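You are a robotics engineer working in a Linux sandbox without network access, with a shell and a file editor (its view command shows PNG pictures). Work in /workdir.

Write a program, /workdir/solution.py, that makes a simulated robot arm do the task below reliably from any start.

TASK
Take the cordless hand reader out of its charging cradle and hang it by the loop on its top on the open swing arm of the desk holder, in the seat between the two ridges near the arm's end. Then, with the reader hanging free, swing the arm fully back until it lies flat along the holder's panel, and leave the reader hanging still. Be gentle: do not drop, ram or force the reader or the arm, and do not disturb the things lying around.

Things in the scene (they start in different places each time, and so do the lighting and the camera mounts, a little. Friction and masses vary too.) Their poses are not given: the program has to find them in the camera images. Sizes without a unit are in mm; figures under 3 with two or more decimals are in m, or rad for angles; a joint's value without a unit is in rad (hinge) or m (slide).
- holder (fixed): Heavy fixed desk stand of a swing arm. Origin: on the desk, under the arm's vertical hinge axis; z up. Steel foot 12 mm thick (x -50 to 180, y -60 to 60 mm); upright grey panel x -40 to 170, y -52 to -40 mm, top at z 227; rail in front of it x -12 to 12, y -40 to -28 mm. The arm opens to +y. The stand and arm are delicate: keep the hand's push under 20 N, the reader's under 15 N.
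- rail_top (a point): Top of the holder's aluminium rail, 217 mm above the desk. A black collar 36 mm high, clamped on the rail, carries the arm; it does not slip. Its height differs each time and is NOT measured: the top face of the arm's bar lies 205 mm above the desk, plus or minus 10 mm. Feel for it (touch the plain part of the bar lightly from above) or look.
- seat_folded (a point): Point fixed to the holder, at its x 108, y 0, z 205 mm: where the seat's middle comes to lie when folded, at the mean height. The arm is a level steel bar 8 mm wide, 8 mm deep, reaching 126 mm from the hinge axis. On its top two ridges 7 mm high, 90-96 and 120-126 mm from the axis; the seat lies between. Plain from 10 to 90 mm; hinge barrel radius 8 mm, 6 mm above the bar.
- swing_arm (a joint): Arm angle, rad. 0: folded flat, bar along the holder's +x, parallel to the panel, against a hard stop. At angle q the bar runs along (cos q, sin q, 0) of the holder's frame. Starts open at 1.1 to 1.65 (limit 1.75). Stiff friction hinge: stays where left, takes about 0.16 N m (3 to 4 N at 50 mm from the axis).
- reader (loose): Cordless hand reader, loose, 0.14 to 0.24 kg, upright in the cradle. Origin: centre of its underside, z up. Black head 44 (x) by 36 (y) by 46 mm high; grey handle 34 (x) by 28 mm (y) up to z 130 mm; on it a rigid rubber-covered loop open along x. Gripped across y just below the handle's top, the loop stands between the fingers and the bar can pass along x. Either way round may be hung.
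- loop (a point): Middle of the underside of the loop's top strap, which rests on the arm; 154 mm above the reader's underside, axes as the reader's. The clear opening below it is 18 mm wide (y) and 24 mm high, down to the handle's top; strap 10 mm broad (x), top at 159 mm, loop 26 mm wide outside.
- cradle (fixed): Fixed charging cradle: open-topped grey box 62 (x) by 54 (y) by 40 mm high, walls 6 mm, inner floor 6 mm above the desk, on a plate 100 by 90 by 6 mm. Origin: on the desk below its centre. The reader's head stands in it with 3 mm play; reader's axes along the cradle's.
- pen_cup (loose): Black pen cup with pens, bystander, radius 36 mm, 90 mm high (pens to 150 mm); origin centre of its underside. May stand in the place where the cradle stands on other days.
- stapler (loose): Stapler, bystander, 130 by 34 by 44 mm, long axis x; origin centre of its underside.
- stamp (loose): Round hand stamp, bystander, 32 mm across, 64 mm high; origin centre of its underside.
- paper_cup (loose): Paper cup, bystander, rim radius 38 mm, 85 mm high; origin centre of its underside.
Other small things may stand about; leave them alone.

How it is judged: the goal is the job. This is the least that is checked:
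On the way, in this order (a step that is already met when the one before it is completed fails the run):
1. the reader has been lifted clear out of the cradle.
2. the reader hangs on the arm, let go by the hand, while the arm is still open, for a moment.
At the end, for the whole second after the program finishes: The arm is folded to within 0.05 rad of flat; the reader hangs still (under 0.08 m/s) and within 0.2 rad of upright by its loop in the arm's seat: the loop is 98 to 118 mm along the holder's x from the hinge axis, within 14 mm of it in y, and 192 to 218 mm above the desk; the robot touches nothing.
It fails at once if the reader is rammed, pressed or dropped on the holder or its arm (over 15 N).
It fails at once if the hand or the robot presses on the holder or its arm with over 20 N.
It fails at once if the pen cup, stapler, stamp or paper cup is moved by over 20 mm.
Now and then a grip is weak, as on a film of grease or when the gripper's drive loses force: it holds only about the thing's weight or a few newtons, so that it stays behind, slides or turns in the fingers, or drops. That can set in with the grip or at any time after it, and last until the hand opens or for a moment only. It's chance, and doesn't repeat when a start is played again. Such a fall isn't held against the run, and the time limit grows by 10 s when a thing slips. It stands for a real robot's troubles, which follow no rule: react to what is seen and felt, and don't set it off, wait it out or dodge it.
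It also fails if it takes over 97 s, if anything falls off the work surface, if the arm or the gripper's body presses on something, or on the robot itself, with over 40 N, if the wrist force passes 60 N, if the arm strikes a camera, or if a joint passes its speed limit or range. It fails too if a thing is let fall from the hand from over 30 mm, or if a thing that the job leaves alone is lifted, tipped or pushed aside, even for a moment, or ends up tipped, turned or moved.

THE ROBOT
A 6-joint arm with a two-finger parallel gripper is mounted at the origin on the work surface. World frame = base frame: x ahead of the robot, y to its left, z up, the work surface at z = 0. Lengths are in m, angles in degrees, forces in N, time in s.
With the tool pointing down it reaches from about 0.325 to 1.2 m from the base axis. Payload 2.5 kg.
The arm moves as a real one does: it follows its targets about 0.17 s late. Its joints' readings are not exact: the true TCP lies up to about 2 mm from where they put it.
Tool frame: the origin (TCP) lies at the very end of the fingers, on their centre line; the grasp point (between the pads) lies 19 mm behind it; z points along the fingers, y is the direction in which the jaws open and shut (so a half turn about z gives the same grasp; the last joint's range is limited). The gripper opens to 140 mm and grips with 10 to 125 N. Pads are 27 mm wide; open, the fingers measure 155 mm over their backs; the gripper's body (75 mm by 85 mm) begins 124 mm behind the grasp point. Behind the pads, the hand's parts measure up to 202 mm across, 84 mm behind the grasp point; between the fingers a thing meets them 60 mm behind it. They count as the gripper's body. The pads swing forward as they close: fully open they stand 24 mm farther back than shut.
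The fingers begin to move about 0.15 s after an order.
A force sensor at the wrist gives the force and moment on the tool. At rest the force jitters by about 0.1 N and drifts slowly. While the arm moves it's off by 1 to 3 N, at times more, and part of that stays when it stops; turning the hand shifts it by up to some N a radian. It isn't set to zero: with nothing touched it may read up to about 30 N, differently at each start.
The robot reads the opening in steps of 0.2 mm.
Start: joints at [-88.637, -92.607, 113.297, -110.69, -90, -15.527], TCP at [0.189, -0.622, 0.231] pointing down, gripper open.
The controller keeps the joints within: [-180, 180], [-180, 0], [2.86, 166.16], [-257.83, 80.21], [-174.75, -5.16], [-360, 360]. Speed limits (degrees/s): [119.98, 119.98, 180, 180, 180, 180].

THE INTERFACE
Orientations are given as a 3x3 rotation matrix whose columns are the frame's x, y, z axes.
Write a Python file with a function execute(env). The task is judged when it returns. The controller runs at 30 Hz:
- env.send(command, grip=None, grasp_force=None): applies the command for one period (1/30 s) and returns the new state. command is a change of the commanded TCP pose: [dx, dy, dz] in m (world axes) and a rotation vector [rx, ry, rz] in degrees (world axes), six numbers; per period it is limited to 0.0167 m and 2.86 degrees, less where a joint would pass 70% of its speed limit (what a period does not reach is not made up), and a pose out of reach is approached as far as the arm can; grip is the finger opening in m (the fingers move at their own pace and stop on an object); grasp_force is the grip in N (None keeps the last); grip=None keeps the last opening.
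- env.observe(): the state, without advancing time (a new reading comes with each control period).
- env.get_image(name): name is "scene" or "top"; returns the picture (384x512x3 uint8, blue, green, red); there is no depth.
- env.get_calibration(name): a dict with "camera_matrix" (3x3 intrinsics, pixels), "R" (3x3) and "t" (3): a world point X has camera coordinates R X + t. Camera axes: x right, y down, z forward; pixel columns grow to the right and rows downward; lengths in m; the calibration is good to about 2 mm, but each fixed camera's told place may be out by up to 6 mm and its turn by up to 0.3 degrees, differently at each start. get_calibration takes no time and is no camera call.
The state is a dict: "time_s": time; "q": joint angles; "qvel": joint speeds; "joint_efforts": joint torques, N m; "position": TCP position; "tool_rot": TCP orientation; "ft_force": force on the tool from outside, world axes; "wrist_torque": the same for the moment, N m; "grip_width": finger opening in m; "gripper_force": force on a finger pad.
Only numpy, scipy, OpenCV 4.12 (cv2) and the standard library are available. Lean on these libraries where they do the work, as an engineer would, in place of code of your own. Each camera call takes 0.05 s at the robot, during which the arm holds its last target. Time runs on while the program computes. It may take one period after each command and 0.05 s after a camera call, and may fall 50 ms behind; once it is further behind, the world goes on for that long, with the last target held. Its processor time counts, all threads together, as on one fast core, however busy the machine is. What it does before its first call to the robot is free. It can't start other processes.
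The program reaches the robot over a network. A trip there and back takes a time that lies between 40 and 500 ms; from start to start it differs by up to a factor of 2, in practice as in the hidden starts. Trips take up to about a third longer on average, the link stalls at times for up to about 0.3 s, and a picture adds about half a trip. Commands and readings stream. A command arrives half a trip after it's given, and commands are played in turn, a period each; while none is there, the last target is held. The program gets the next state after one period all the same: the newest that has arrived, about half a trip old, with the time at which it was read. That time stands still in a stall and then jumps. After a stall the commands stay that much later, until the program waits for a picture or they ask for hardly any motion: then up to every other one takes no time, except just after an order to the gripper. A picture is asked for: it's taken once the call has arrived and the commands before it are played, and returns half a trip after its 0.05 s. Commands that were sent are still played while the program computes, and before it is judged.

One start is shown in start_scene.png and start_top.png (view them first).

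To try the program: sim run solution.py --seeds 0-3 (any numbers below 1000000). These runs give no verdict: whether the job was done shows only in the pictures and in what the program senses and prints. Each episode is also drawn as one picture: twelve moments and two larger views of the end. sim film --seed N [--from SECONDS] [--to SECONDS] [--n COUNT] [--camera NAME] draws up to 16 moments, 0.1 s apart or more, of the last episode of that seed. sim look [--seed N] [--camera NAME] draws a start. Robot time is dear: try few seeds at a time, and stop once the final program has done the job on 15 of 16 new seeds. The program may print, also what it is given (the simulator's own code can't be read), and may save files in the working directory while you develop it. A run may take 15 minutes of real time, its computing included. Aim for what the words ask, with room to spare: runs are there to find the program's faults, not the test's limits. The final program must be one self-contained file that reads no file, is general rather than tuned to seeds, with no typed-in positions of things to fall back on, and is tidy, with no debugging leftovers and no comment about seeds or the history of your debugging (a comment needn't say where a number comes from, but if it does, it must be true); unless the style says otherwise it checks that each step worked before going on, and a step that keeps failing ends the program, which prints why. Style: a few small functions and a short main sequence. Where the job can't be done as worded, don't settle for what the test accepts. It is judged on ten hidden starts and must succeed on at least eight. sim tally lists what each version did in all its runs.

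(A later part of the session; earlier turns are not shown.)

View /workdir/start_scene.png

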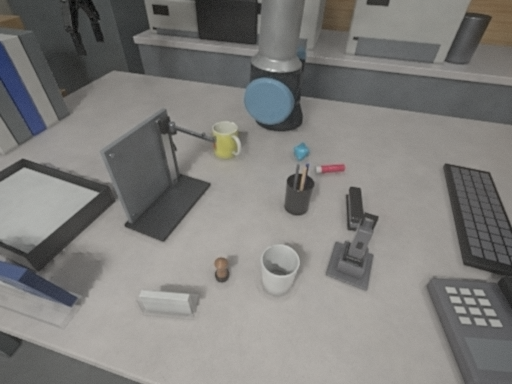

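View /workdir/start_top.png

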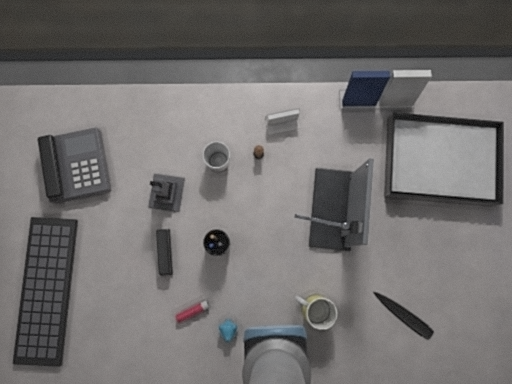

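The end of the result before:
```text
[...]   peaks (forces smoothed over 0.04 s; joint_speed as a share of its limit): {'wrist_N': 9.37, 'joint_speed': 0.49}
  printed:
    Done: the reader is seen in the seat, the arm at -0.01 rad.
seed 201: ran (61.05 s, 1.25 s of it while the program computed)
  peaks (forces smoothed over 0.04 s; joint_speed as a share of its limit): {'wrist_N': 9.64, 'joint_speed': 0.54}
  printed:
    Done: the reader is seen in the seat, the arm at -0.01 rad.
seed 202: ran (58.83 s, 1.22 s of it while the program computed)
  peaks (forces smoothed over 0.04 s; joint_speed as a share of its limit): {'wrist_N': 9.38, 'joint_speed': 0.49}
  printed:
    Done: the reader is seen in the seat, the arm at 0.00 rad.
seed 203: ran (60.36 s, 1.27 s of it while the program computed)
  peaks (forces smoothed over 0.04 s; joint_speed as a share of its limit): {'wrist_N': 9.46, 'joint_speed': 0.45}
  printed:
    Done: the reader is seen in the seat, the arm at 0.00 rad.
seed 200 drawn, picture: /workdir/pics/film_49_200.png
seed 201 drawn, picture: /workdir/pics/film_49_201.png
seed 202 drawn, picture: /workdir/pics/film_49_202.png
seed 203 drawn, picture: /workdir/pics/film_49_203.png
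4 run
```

```bash
cd /workdir; sim run solution.py --seeds 204-209 | grep -v drawn; sim film --seed 200 --from 57.5 --to 61.2 --n 12
```

View /workdir/pics/film_49_200.png

```text
seed 204: ran (57.52 s, 1.15 s of it while the program computed)
  peaks (forces smoothed over 0.04 s; joint_speed as a share of its limit): {'wrist_N': 9.83, 'joint_speed': 0.43}
  printed:
    Done: the reader is seen in the seat, the arm at 0.00 rad.
seed 205: ran (63.74 s, 1.13 s of it while the program computed)
  peaks (forces smoothed over 0.04 s; joint_speed as a share of its limit): {'wrist_N': 9.54, 'joint_speed': 0.43}
  printed:
    Done: the reader is seen in the seat, the arm at 0.00 rad.
seed 206: ran (62.67 s, 1.29 s of it while the program computed)
  peaks (forces smoothed over 0.04 s; joint_speed as a share of its limit): {'wrist_N': 9.87, 'joint_speed': 0.51}
  printed:
    Done: the reader is seen in the seat, the arm at 0.00 rad.
seed 207: ran (61.0 s, 1.27 s of it while the program computed)
  peaks (forces smoothed over 0.04 s; joint_speed as a share of its limit): {'wrist_N': 10.23, 'joint_speed': 0.53}
  printed:
    Done: the reader is seen in the seat, the arm at 0.00 rad.
seed 208: ran (61.76 s, 1.23 s of it while the program computed)
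  peaks (forces smoothed over 0.04 s; joint_speed as a share of its limit): {'wrist_N': 9.36, 'joint_speed': 0.37}
  printed:
    Done: the reader is seen in the seat, the arm at 0.00 rad.
seed 209: ran (59.66 s, 1.28 s of it while the program computed)
  peaks (forces smoothed over 0.04 s; joint_speed as a share of its limit): {'wrist_N': 9.45, 'joint_speed': 0.38}
  printed:
    Done: the reader is seen in the seat, the arm at 0.00 rad.
6 run
picture: /workdir/pics/part_3_200.png
```

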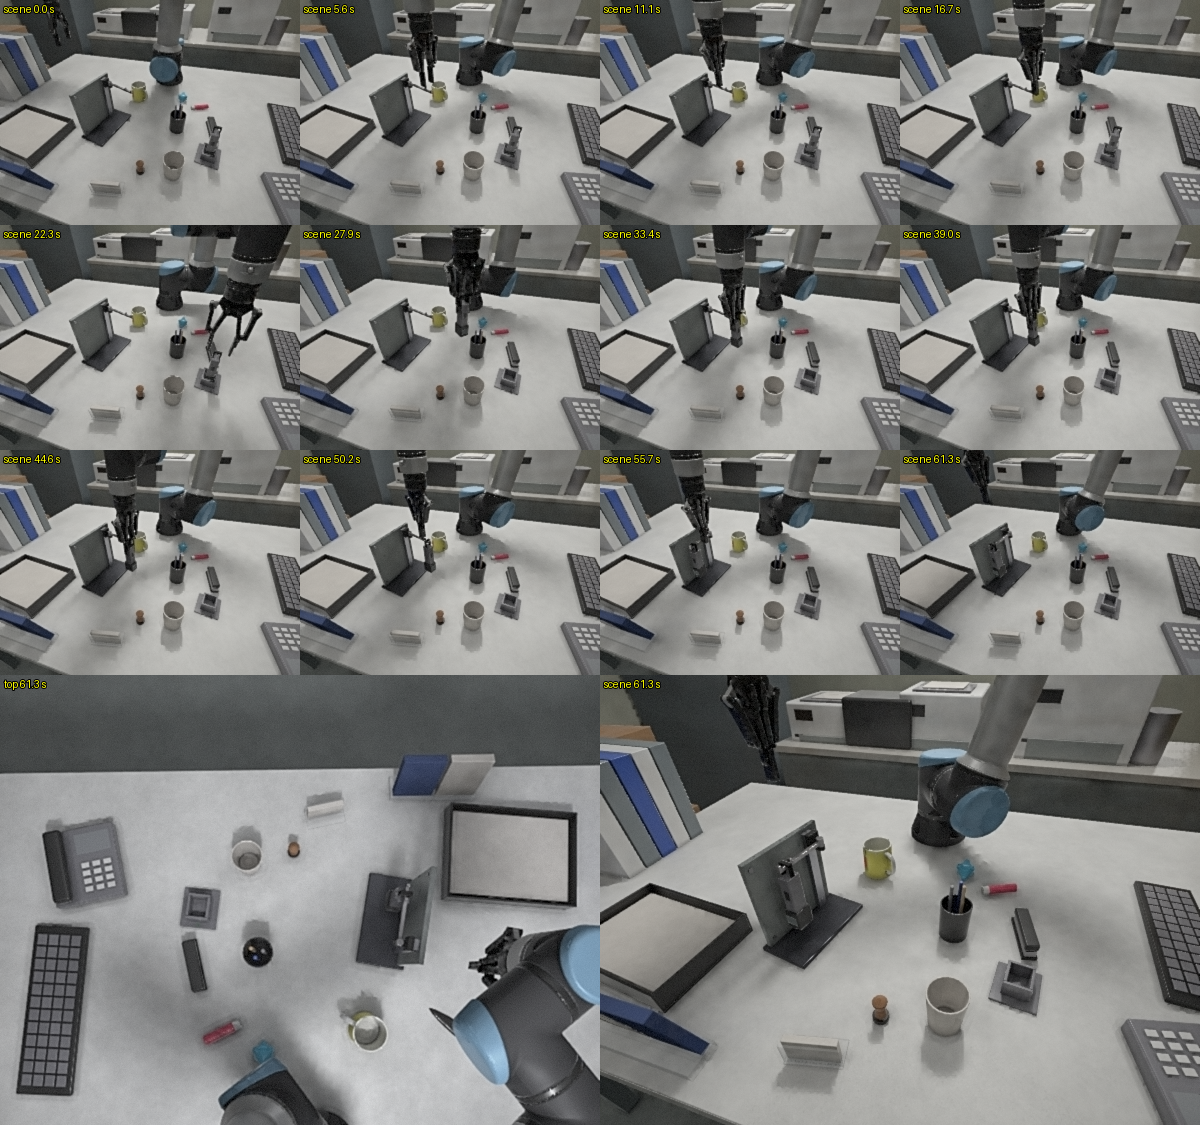

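```bash
cd /workdir; sim run solution.py --seeds 210-215 | grep -v drawn; sim tally solution.py; sim film --seed 200 --from 60.1 --to 61.2 --n 12; python3 - <<'E'
import cv2,glob,numpy as np,os
f=max(glob.glob('pics/part_*_200.png'),key=os.path.getmtime);a=cv2.imread(f);print(a.shape)
w=a.shape[1]//4;h=a.shape[0]//3
T=[a[i*h:(i+1)*h,j*w:(j+1)*w][int(.28*h):int(.62*h),int(.2*w):int(.46*w)] for i in range(3) for j in range(4)]
T=[cv2.resize(t,(330,320),interpolation=2) for t in T]
cv2.imwrite('/tmp/b.png',np.vstack([np.hstack(T[:6]),np.hstack(T[6:])]))
o=[]
for s in range(200,216):
    a=cv2.imread(max(glob.glob('pics/film_*_%d.png'%s),key=os.path.getmtime))
    o.append(cv2.resize(np.hstack([a[850:1000,340:460],a[800:1000,700:900][::1][:200].copy()[:,:][np.linspace(0,199,150).astype(int)][:,np.linspace(0,199,150).astype(int)]]),None,fx=1.9,fy=1.9,interpolation=2))
cv2.imwrite('/tmp/a.png',np.vstack([np.hstack(o[4*i:4*i+4]) for i in range(4)]))
E
```

View /tmp/a.png

View /tmp/b.png

```bash
cd /workdir; sed -n '1,60p;365,720p' solution.py
```

```text
seed 210: ran (60.83 s, 1.17 s of it while the program computed)
  peaks (forces smoothed over 0.04 s; joint_speed as a share of its limit): {'wrist_N': 9.39, 'joint_speed': 0.51}
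  printed:
    Done: the reader is seen in the seat, the arm at 0.00 rad.
seed 211: ran (59.37 s, 1.18 s of it while the program computed)
  peaks (forces smoothed over 0.04 s; joint_speed as a share of its limit): {'wrist_N': 10.22, 'joint_speed': 0.53}
  printed:
    Done: the reader is seen in the seat, the arm at 0.00 rad.
seed 212: ran (61.63 s, 1.25 s of it while the program computed)
  peaks (forces smoothed over 0.04 s; joint_speed as a share of its limit): {'wrist_N': 9.99, 'joint_speed': 0.55}
  printed:
    Done: the reader is seen in the seat, the arm at 0.00 rad.
seed 213: ran (62.47 s, 1.21 s of it while the program computed)
  peaks (forces smoothed over 0.04 s; joint_speed as a share of its limit): {'wrist_N': 9.75, 'joint_speed': 0.43}
  printed:
    Done: the reader is seen in the seat, the arm at 0.00 rad.
seed 214: ran (60.76 s, 1.25 s of it while the program computed)
  peaks (forces smoothed over 0.04 s; joint_speed as a share of its limit): {'wrist_N': 9.76, 'joint_speed': 0.59}
  printed:
    Done: the reader is seen in the seat, the arm at -0.01 rad.
seed 215: ran (66.03 s, 1.22 s of it while the program computed)
  peaks (forces smoothed over 0.04 s; joint_speed as a share of its limit): {'wrist_N': 10.0, 'joint_speed': 0.37}
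  printed:
    Done: the reader is seen in the seat, the arm at 0.01 rad.
6 run
versions 1-5: 28 runs
version 6, dev/x.py: 1 runs, on seeds 12; peak wrist force 10 N, highest fall 0 mm, largest shift of a thing to be left alone 0 mm
version 7, dev/x.py: 1 runs, on seeds 13; peak wrist force 22 N, highest fall 40 mm, largest shift of a thing to be left alone 0 mm
version 8, dev/x.py: 1 runs, on seeds 14; peak wrist force 7 N, highest fall 121 mm, largest shift of a thing to be left alone 0 mm
version 9, dev/x.py: 1 runs, on seeds 15; peak wrist force 5 N, highest fall 148 mm, largest shift of a thing to be left alone 0 mm
version 10, dev/x.py: 2 runs, on seeds 14-15; peak wrist force 63 N, highest fall 148 mm, largest shift of a thing to be left alone 0 mm
version 11, dev/x.py: 1 runs, on seeds 16; peak wrist force 9 N, highest fall 1 mm, largest shift of a thing to be left alone 0 mm
version 12, dev/x.py: 1 runs, on seeds 17; peak wrist force 7 N, highest fall 107 mm, largest shift of a thing to be left alone 0 mm
version 13, dev/x.py: 2 runs, on seeds 14-15; peak wrist force 10 N, highest fall 148 mm, largest shift of a thing to be left alone 1 mm
version 14, dev/x.py: 1 runs, on seeds 18; peak wrist force 10 N, highest fall 1 mm, largest shift of a thing to be left alone 0 mm
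version 15, solution.py: 4 runs, on seeds 100-103; peak wrist force 15 N, highest fall 0 mm, largest shift of a thing to be left alone 0 mm
version 16, dev/x.py: 1 runs, on seeds 102; peak wrist force 8 N, highest fall 0 mm, largest shift of a thing to be left alone 0 mm
version 17, solution.py as it stands: 17 runs, on seeds 102,200-215; peak wrist force 10 N, highest fall 0 mm, largest shift of a thing to be left alone 0 mm
picture: /workdir/pics/part_4_200.png
(675, 1200, 3)
```

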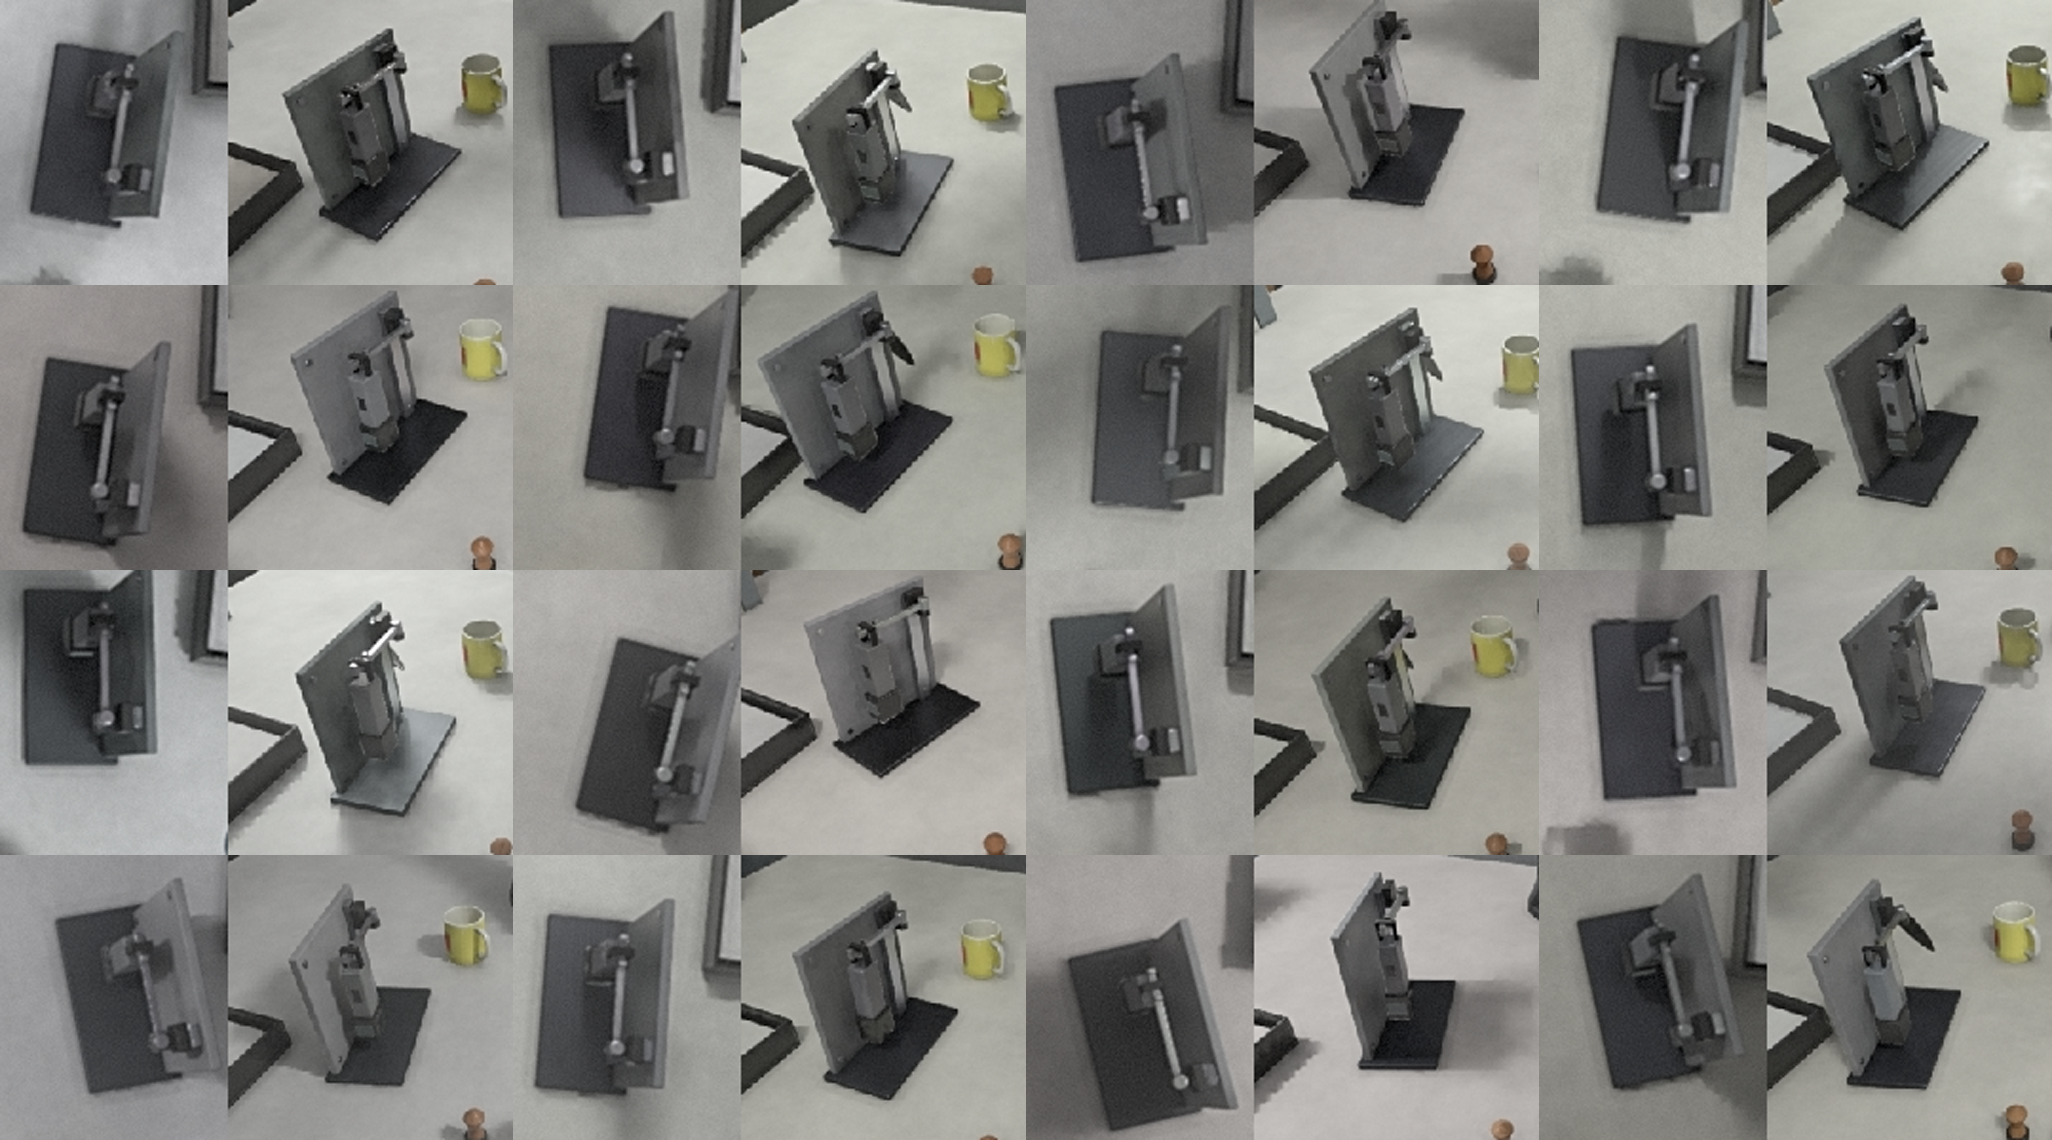

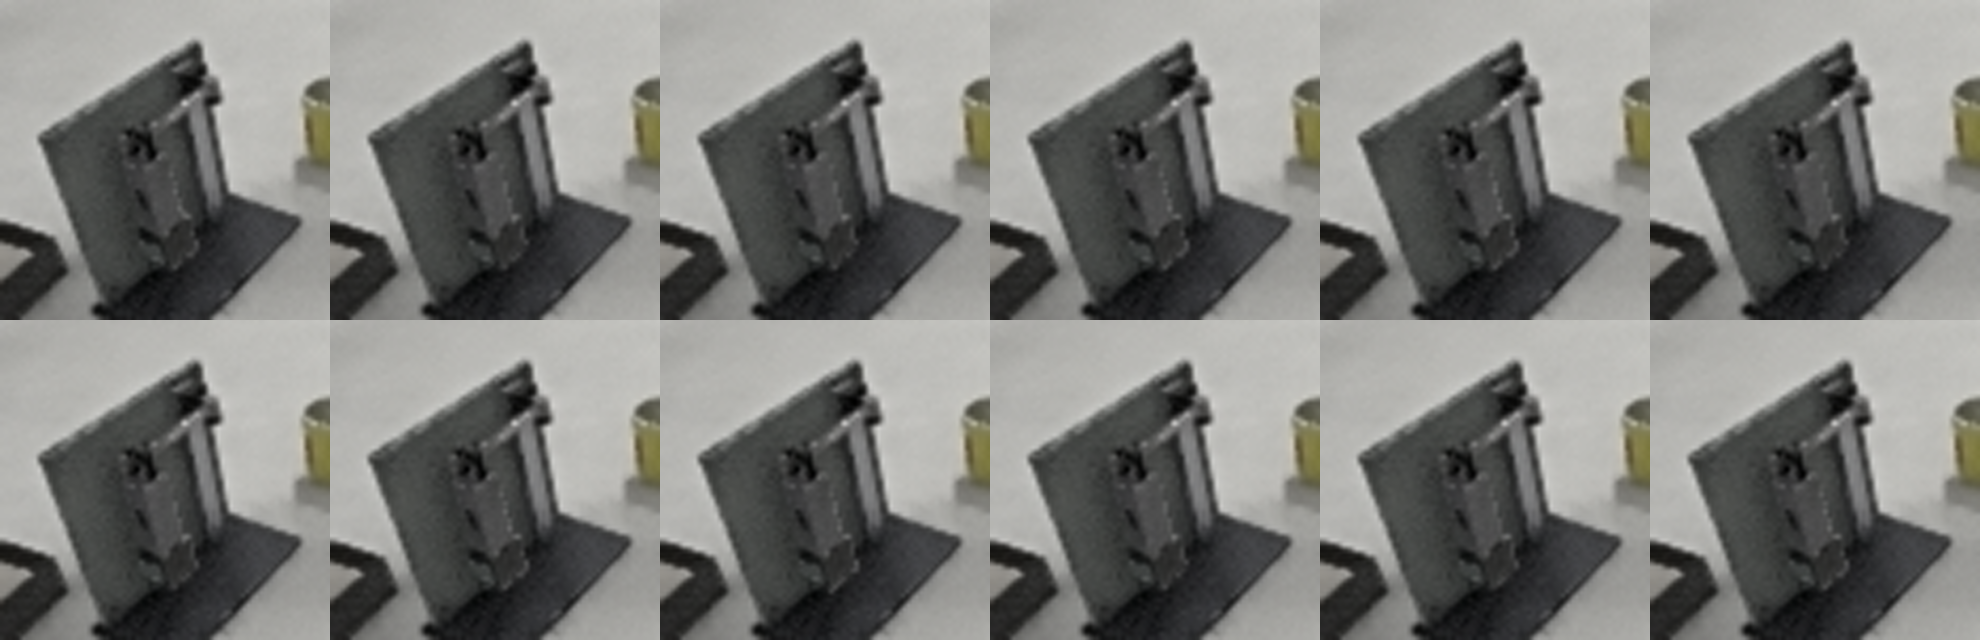

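```text
"""Hang the hand reader on the holder's swing arm and fold the arm flat.

Box models are fitted to the edges in both cameras. That is not exact enough for the loop, so the
fingers then touch the bar's sides, top and end, and the touches correct the fit and the cameras.
A pose is (rotation, origin). Lengths are in m, except in box models and along the bar (mm).
"""
import itertools

import cv2
import numpy as np
from scipy.optimize import least_squares
from scipy.spatial.transform import Rotation

cv2.setNumThreads(1)

MM, PERIOD, UP = 1e-3, 1 / 30, np.array([0.0, 0.0, 1.0])

BAR_END, SEAT, HALF_PAD = 126, 108, 13.5    # mm
PASS_HEIGHT = 11.5                          # mm of strap above the bar: centres bar and ridge in the loop
WAIT_AT = (165, 0, PASS_HEIGHT + 20)        # mm, the loop's place off the bar's end while the grip is checked
GRIP_HEIGHT, LOOP_HEIGHT = 0.090, 0.154     # fingertips and strap above the reader's underside
LEANS = np.radians([25, 18, 11])            # of the hand, where it cannot take the reader along its axis
EMPTY_WIDTH = 0.018                         # ordered for a grip: emptied fingers then cannot clamp the bar
SAFE_HEIGHT = 0.28                          # fingertips well over the holder

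BARREL = 0.03                               # lens distortion
GLARE = {"top": 0.1, "scene": 0.4}          # pixels by which bright areas eat into dark ones
SEEN_TOO_HIGH = 2.5 * MM                    # bias of the fit of the held reader
CAMERA_SIGMA = [0.003] * 3 + [0.0025] * 3 + [0.015]    # place, turn, distortion


class Failure(Exception):
    """A step did not work."""


class Slipped(Failure):
    """The reader has moved in the fingers or left them."""


def turn(angle, axis=UP):
    return cv2.Rodrigues(angle * np.asarray(axis, float))[0]


def flat_pose(x, y, yaw, z=0.0):
    return turn(yaw), np.array([x, y, z])


def heading(vector):
    return np.arctan2(vector[1], vector[0])


def straightened(rot):
    """The downward hand attitude whose jaws open the same way as those of rot."""
    return turn(heading(rot[:, 1]) + np.pi / 2) * (1, -1, -1)


def loop_of(pose):
    return pose[1] + LOOP_HEIGHT * pose[0][:, 2]




# ---------------------------------------------------------------- moving

class Robot:
    """The arm and its commanded pose."""

    def __init__(self, env):
        self.env, self.state = env, env.observe()
        self.position, self.rot = np.array(self.state["position"]), np.array(self.state["tool_rot"])
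        self.least_width = -1.0     # fingers closer than this have lost their hold

    def step(self, position=None, rot=None, **grip):
        position = self.position if position is None else np.array(position)
        rot = self.rot if rot is None else rot
        swing = Rotation.from_matrix(rot @ self.rot.T).as_rotvec(degrees=True)
        self.state = self.env.send(np.r_[position - self.position, swing], **grip)
        self.position, self.rot = position, rot
        if self.state["grip_width"] < self.least_width:
            self.least_width = -1.0
            raise Slipped("the reader has slipped from the pads")

    def wait(self, seconds, **grip):
        for _ in range(round(seconds / PERIOD)):
            self.step(**grip)

    def wait_for(self, condition, seconds, what):
        for _ in range(round(seconds / PERIOD)):
            self.step()
            if condition(self.state):
                return
        raise Failure(f"waited in vain for {what}")

    def settle(self):
        """Wait for the hand to arrive; return the force at rest."""
        self.wait_for(lambda s: np.linalg.norm(s["position"] - self.position) < 1.2 * MM, 2.5, "the hand to arrive")
        forces = []
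        for _ in range(6):
            self.step()
            forces.append(self.state["ft_force"])
        return np.mean(forces[2:], axis=0)

    def watch_grip(self):
        """From now on, raise Slipped if the pads slide from the handle onto the narrower loop."""
        self.least_width = min(self.state["grip_width"], 26.5 * MM) - 1.2 * MM

    def open(self, width):
        self.least_width = -1.0
        for w in np.linspace(self.state["grip_width"], width, 12):
            self.step(grip=w)
        self.wait_for(lambda s: s["grip_width"] > width - 8 * MM, 2, "the fingers to open")

    def last_joint_after(self, swing):
        return self.state["q"][5] - np.degrees(swing[2])

    def facing(self, yaw):
        """The nearer downward attitude with the pads' faces along yaw, unless that winds up the last joint."""
        def cost(rot):
            swing = Rotation.from_matrix(rot @ self.rot.T).as_rotvec()
            return np.linalg.norm(swing) + max(abs(self.last_joint_after(swing)) - 150, 0)

        return min((turn(a) * (1, -1, -1) for a in (yaw, yaw + np.pi)), key=cost)

    def follow(self, path, seconds):
        """Go smoothly along path(s), s from 0 to 1, which should be free."""
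        free = self.state["ft_force"]
        for u in np.linspace(0, np.pi, int(seconds / PERIOD) + 2)[1:]:
            self.step(*path((1 - np.cos(u)) / 2))
            if np.linalg.norm(self.state["ft_force"] - free) > 15:
                self.step(self.state["position"])
                raise Failure("the hand has met something on its way")

    def move(self, position, rot=None, speed=0.35, acceleration=0.8):
        p0, r0 = self.position, self.rot
        swing = Rotation.from_matrix((r0 if rot is None else rot) @ r0.T).as_rotvec()
        if abs(self.last_joint_after(swing)) > 310 and abs(swing[2]) > 1.5:
            swing *= 1 - 2 * np.pi / np.linalg.norm(swing)      # the other way round
        length = np.linalg.norm(position - p0)
        seconds = np.pi / 2 * max(length / speed, np.linalg.norm(swing) / 1.3, np.sqrt(2 * length / acceleration))
        self.follow(lambda s: (p0 + s * (position - p0), turn(s, swing) @ r0), seconds)

    def rise_to(self, z, **pace):
        self.move(self.position + max(z - self.position[2], 0) * UP, **pace)

    def probe(self, goal, threshold=1.2, lead=0.9 * MM):
        """Creep to goal; stop at a touch and return its place, or None if there was none.

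        The target runs at most lead ahead of the hand. That bounds the force, at about 10 N per mm,
        however late the link is."""
        free, start = self.settle(), self.position
        length = np.linalg.norm(goal - start)
        direction, gone = (goal - start) / length, 0.0
        for _ in range(int((2 + length / lead) / PERIOD)):
            reached = (self.state["position"] - start) @ direction
            if (free - self.state["ft_force"]) @ direction > threshold:
                self.step(start + (reached - 0.3 * MM) * direction)
                self.wait(0.3)
                return start + reached * direction
            if gone == length and reached > length - 0.8 * lead:
                return None
            gone = min(gone + lead / 8, max(reached + lead, gone), length)
            self.step(start + gone * direction)
        raise Failure("the hand does not advance")

    def touch(self, goal, what, **options):
        place = self.probe(goal, **options)
        if place is None:
            raise Failure(f"did not feel {what}")
        return place


def stand_back_and_look(robot, scene):
    robot.rise_to(SAFE_HEIGHT)
    robot.move(scene.at_bar(-30, -130, 100, angle=0), straightened(robot.rot))
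    robot.wait(0.3)
    for camera in scene.cameras:
        camera.look()


# ---------------------------------------------------------------- the job

def centre_bar(robot):
    """Close the fingers slowly to the bar's width, which swings it to their middle; return where it was."""
    robot.settle()
    free, last, offset = robot.state["wrist_torque"], robot.state["grip_width"], 0.0
    for width in np.r_[np.linspace(last, 8 * MM, 36), np.full(40, 8 * MM)]:
        robot.step(grip=width)
        now = robot.state["grip_width"]
        push = np.cross(UP, robot.state["wrist_torque"] - free) @ robot.rot[:, 1]
        if not offset and abs(push) > 0.15:
            offset = np.sign(push) * max((now + last) / 2 - 8 * MM, 0) / 2
        if now < 8.5 * MM:
            return robot.position + offset * robot.rot[:, 1]
        last = now
    raise Failure("the fingers do not close on the bar")


def feel_bar(robot, scene):
    """Touch the bar's sides, top and end, and bring the scene into line with that."""
    robot.step(grip=0.036, grasp_force=10)
    robot.rise_to(SAFE_HEIGHT)
    robot.move(scene.at_bar(SEAT, 0, 60), robot.facing(scene.yaw + scene.angle))
    middle = scene.at_bar(SEAT, 0, -10)
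    robot.move(middle, speed=0.12)
    side = centre_bar(robot)
    robot.open(0.024)
    robot.move(scene.at_bar(SEAT, 0, 20))
    robot.move(scene.at_bar(60, 0, 14))
    robot.step(grip=0)
    robot.move(scene.at_bar(60, 0, 6), speed=0.03)
    top = robot.touch(scene.at_bar(60, 0, -8), "the bar's top")
    robot.move(scene.at_bar(60, 0, 20))
    robot.move(scene.at_bar(BAR_END + HALF_PAD + 9, 0, 20))
    robot.move(scene.at_bar(BAR_END + HALF_PAD + 9, 0, -8), speed=0.06)
    end = robot.touch(scene.at_bar(BAR_END + HALF_PAD - 11, 0, -8), "the bar's end")
    robot.move(end + 0.008 * scene.bar_pose()[0][:, 0])
    scene.adjust((3, 2, 1.5), felt=lambda: np.array(
        [scene.from_bar(end)[0] - BAR_END - HALF_PAD, scene.from_bar(side)[1], scene.from_bar(top)[2]]) / 0.2)
    scene.angle += scene.from_bar(middle)[1] / SEAT


def grip(robot, point, rot, widest=0.028):
    """Come in along the fingers and close on the handle."""
    robot.rise_to(SAFE_HEIGHT - 0.04)
    robot.step(grip=0.058)
    robot.move(point + rot[:, 2] * (SAFE_HEIGHT - 0.04 - point[2]) / rot[2, 2], rot)
    robot.move(point, speed=0.18)
    robot.settle()
    for width in np.linspace(0.058, EMPTY_WIDTH, 14):
        robot.step(grip=width, grasp_force=60)
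    robot.wait_for(lambda s: s["grip_width"] < widest + 2 * MM, 1.5, "the fingers to close on the handle")
    robot.settle()
    if robot.state["grip_width"] < 0.023:
        raise Slipped("the fingers have missed the handle")
    robot.watch_grip()


def stand_reader(robot, scene, pose):
    """Stand the reader, now held at pose, upright on a clear place of the desk and let go."""
    rot, position = pose[0].T @ robot.rot, pose[0].T @ (robot.position - pose[1])
    spot, yaw = scene.clear_spot(), heading(pose[0][:, 0])
    if rot[2, 2] > -0.7:
        yaw = heading(spot) - heading(-rot[:, 2])       # the wrist will lean away from the robot
        robot.move(spot + SAFE_HEIGHT * UP, straightened(turn(yaw) @ rot), speed=0.2)
    goal = spot + turn(yaw) @ position
    robot.move(np.r_[goal[:2], robot.position[2]], speed=0.15)
    robot.move(goal + 8 * MM * UP, turn(yaw) @ rot, speed=0.15)
    robot.touch(goal - 10 * MM * UP, "the desk under the reader", lead=0.8 * MM)
    robot.open(0.06)


def is_awkward(scene, pose):
    """Whether the reader lies on the desk, or stands where the bar is in the hand's way."""
    along, across, above = scene.from_bar(loop_of(pose))
    return pose[0][2, 2] < 0.7 or (above < -20 and along < BAR_END + 40 and abs(across) < 50)


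def retrieve(robot, scene, pose):
    """Take an awkwardly placed reader with a leaning hand and stand it where it can be gripped properly."""
    R, origin = pose
    point = origin + GRIP_HEIGHT * R[:, 2]
    if R[2, 2] < 0.7:
        away, point = R[:, 2], point + 0.012 * R[:, 2] - 3 * MM * UP
    else:
        away = R[:, 0] * np.sign(R[:, 0] @ scene.bar_pose()[0][:, 0])
    sideways = np.cross(UP, away)
    under_hand = np.array([(0, 33), (0, -33), (40, 55), (40, -55), (70, 0)]) * MM
    room = scene.clearance(point + under_hand @ [away, sideways])
    attitudes = [turn(lean, sideways) @ robot.facing(heading(away)) for lean in LEANS]
    rot = next((rot for rot in attitudes if not scene.holder_in_way(point, rot)), None)
    if rot is None or room.min() < 0.01:
        raise Failure("the reader has fallen too near something to be picked up")
    grip(robot, point, rot, widest=0.034)
    robot.move(point + rot[:, 2] * (SAFE_HEIGHT - point[2]) / rot[2, 2], speed=0.2, acceleration=0.5)
    stand_reader(robot, scene, (R, origin + robot.position - point))


def carry_to_bar(robot, scene):
    """Lift the reader over the things on the desk and bring it down off the bar's end."""
    goal = scene.at_bar(*WAIT_AT) + (GRIP_HEIGHT - LOOP_HEIGHT) * UP
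    robot.move(robot.position + 0.045 * UP, speed=0.06)
    robot.rise_to(GRIP_HEIGHT + 0.17, speed=0.2, acceleration=0.5)
    robot.least_width = EMPTY_WIDTH + 3 * MM
    robot.move(np.r_[goal[:2], robot.position[2]], robot.facing(scene.yaw + scene.angle), 0.25, 0.5)
    robot.move(goal, speed=0.2, acceleration=0.5)


def thread(robot, scene):
    """Pass the loop over the bar's end to above the seat; return the hand's offset from it, or None."""
    pose, moved = see_held(robot, scene)
    if moved:
        return None
    robot.watch_grip()
    seen = robot.position - loop_of(pose)
    offset = np.r_[seen[:2] / 2, GRIP_HEIGHT - LOOP_HEIGHT]     # midway between as seen and as gripped
    robot.move(scene.at_bar(BAR_END + 21, 0, PASS_HEIGHT) + offset, speed=0.08)
    if robot.probe(scene.at_bar(BAR_END, 0, PASS_HEIGHT) + offset) is None:
        robot.move(scene.at_bar(SEAT, 0, PASS_HEIGHT) + offset, speed=0.02)
        return offset
    robot.move(scene.at_bar(WAIT_AT[0], 0, PASS_HEIGHT) + offset, speed=0.05)
    robot.move(scene.at_bar(*WAIT_AT) + offset, speed=0.08)
    return None


def try_to_hang(robot, scene, pose):
    """Take the upright reader from pose into the seat; return whether it is seen hanging there."""
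    grip(robot, pose[1] + GRIP_HEIGHT * pose[0][:, 2], robot.facing(heading(pose[0][:, 0])))
    if scene.from_bar(loop_of(pose))[2] > -20:      # already on the arm, but beside the seat
        offset = robot.position - loop_of(pose)
        robot.probe(scene.at_bar(SEAT, 0, PASS_HEIGHT) + offset)
    else:
        carry_to_bar(robot, scene)
        offset = thread(robot, scene)
    if offset is None:
        print("The reader does not sit right in the hand: setting it down for a new grip.")
        stand_reader(robot, scene, see_held(robot, scene)[0])
        return False
    if robot.probe(robot.position - (PASS_HEIGHT + 4) * MM * UP, lead=0.8 * MM) is None:
        raise Slipped("the seat was not felt")
    robot.open(0.05)
    robot.rise_to(scene.height + 0.035, speed=0.15)
    scene.side.look()
    support, pose = see_hanging(scene)
    return support > 0.45 and is_seated(scene, pose)


def let_go(robot, scene):
    """After a slip: if the fingers still have the reader's top, lower it until it rests, then open."""
    robot.settle()
    lowest = scene.desk + 0.125
    if robot.state["grip_width"] > EMPTY_WIDTH + 3 * MM and robot.position[2] > lowest and robot.rot[2, 2] < -0.99:
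        robot.probe(np.r_[robot.position[:2], lowest], lead=0.8 * MM)
    robot.open(0.055)


def hang_reader(robot, scene):
    """Get the reader into the seat; after any trouble, look for it and carry on from where it is."""
    pose = scene.cradled_pose()
    for _ in range(4):
        try:
            if is_awkward(scene, pose):
                retrieve(robot, scene, pose)
            elif try_to_hang(robot, scene, pose):
                return
        except Slipped as slip:
            print(f"At {robot.state['time_s']:.1f} s {slip}.")
            let_go(robot, scene)
        left_at = robot.position
        stand_back_and_look(robot, scene)
        angle, _ = scene.find_bar(scene.angle + np.arange(-0.2, 0.2, 0.01), [scene.height])
        if abs(angle - scene.angle) > 0.025:
            scene.angle = angle
        pose = find_reader(scene, left_at)
        if is_seated(scene, pose):
            return
    raise Failure("the reader is still not on the arm after four attempts")


def push_arm_shut(robot, scene):
    """Push the bar's plain part round with the side of the shut fingers until the stop is felt."""
    radius, across, depth = 60, HALF_PAD + 4, -9
    start, end = max(scene.angle, 0) + 0.1, 0.09
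    robot.step(grip=0, grasp_force=20)
    rot = robot.facing(scene.yaw + start + np.pi / 2)
    robot.move(scene.at_bar(radius, across, 35, start), rot)
    robot.move(scene.at_bar(radius, across, depth, start), speed=0.08)

    def arc(s):
        return scene.at_bar(radius, across, depth, start + s * (end - start)), turn(s * (end - start)) @ rot

    robot.follow(arc, 3.0 * start)
    robot.move(scene.at_bar(radius, across + 1, depth, end), turn(-start) @ rot)
    outward = scene.bar_pose(0)[0][:, 1]
    robot.touch(robot.position - 0.014 * outward, "the arm's stop", threshold=5.5, lead=1.0 * MM)
    robot.move(robot.position + 0.008 * outward, speed=0.05)


def fold_arm(robot, scene):
    """Fold the arm and see that it is flat, with the reader still in the seat."""
    for _ in range(2):
        push_arm_shut(robot, scene)
        stand_back_and_look(robot, scene)
        scene.angle, _ = scene.find_bar(np.arange(-0.03, 0.6, 0.01), [scene.height])
        if not is_seated(scene, best_of([see_hanging(scene)], 0.35, "the reader on the folded arm")):
            raise Failure("the reader does not hang right in the seat")
        if scene.angle < 0.035:
            return
    raise Failure(f"the arm stays {scene.angle:.2f} rad open")


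def execute(env):
    try:
        scene, robot = Scene(env), Robot(env)
        feel_bar(robot, scene)
        hang_reader(robot, scene)
        fold_arm(robot, scene)
        print(f"Done: the reader is seen in the seat, the arm at {scene.angle:.2f} rad.")
    except Failure as failure:
        print(f"Stopped: {failure}.")
```

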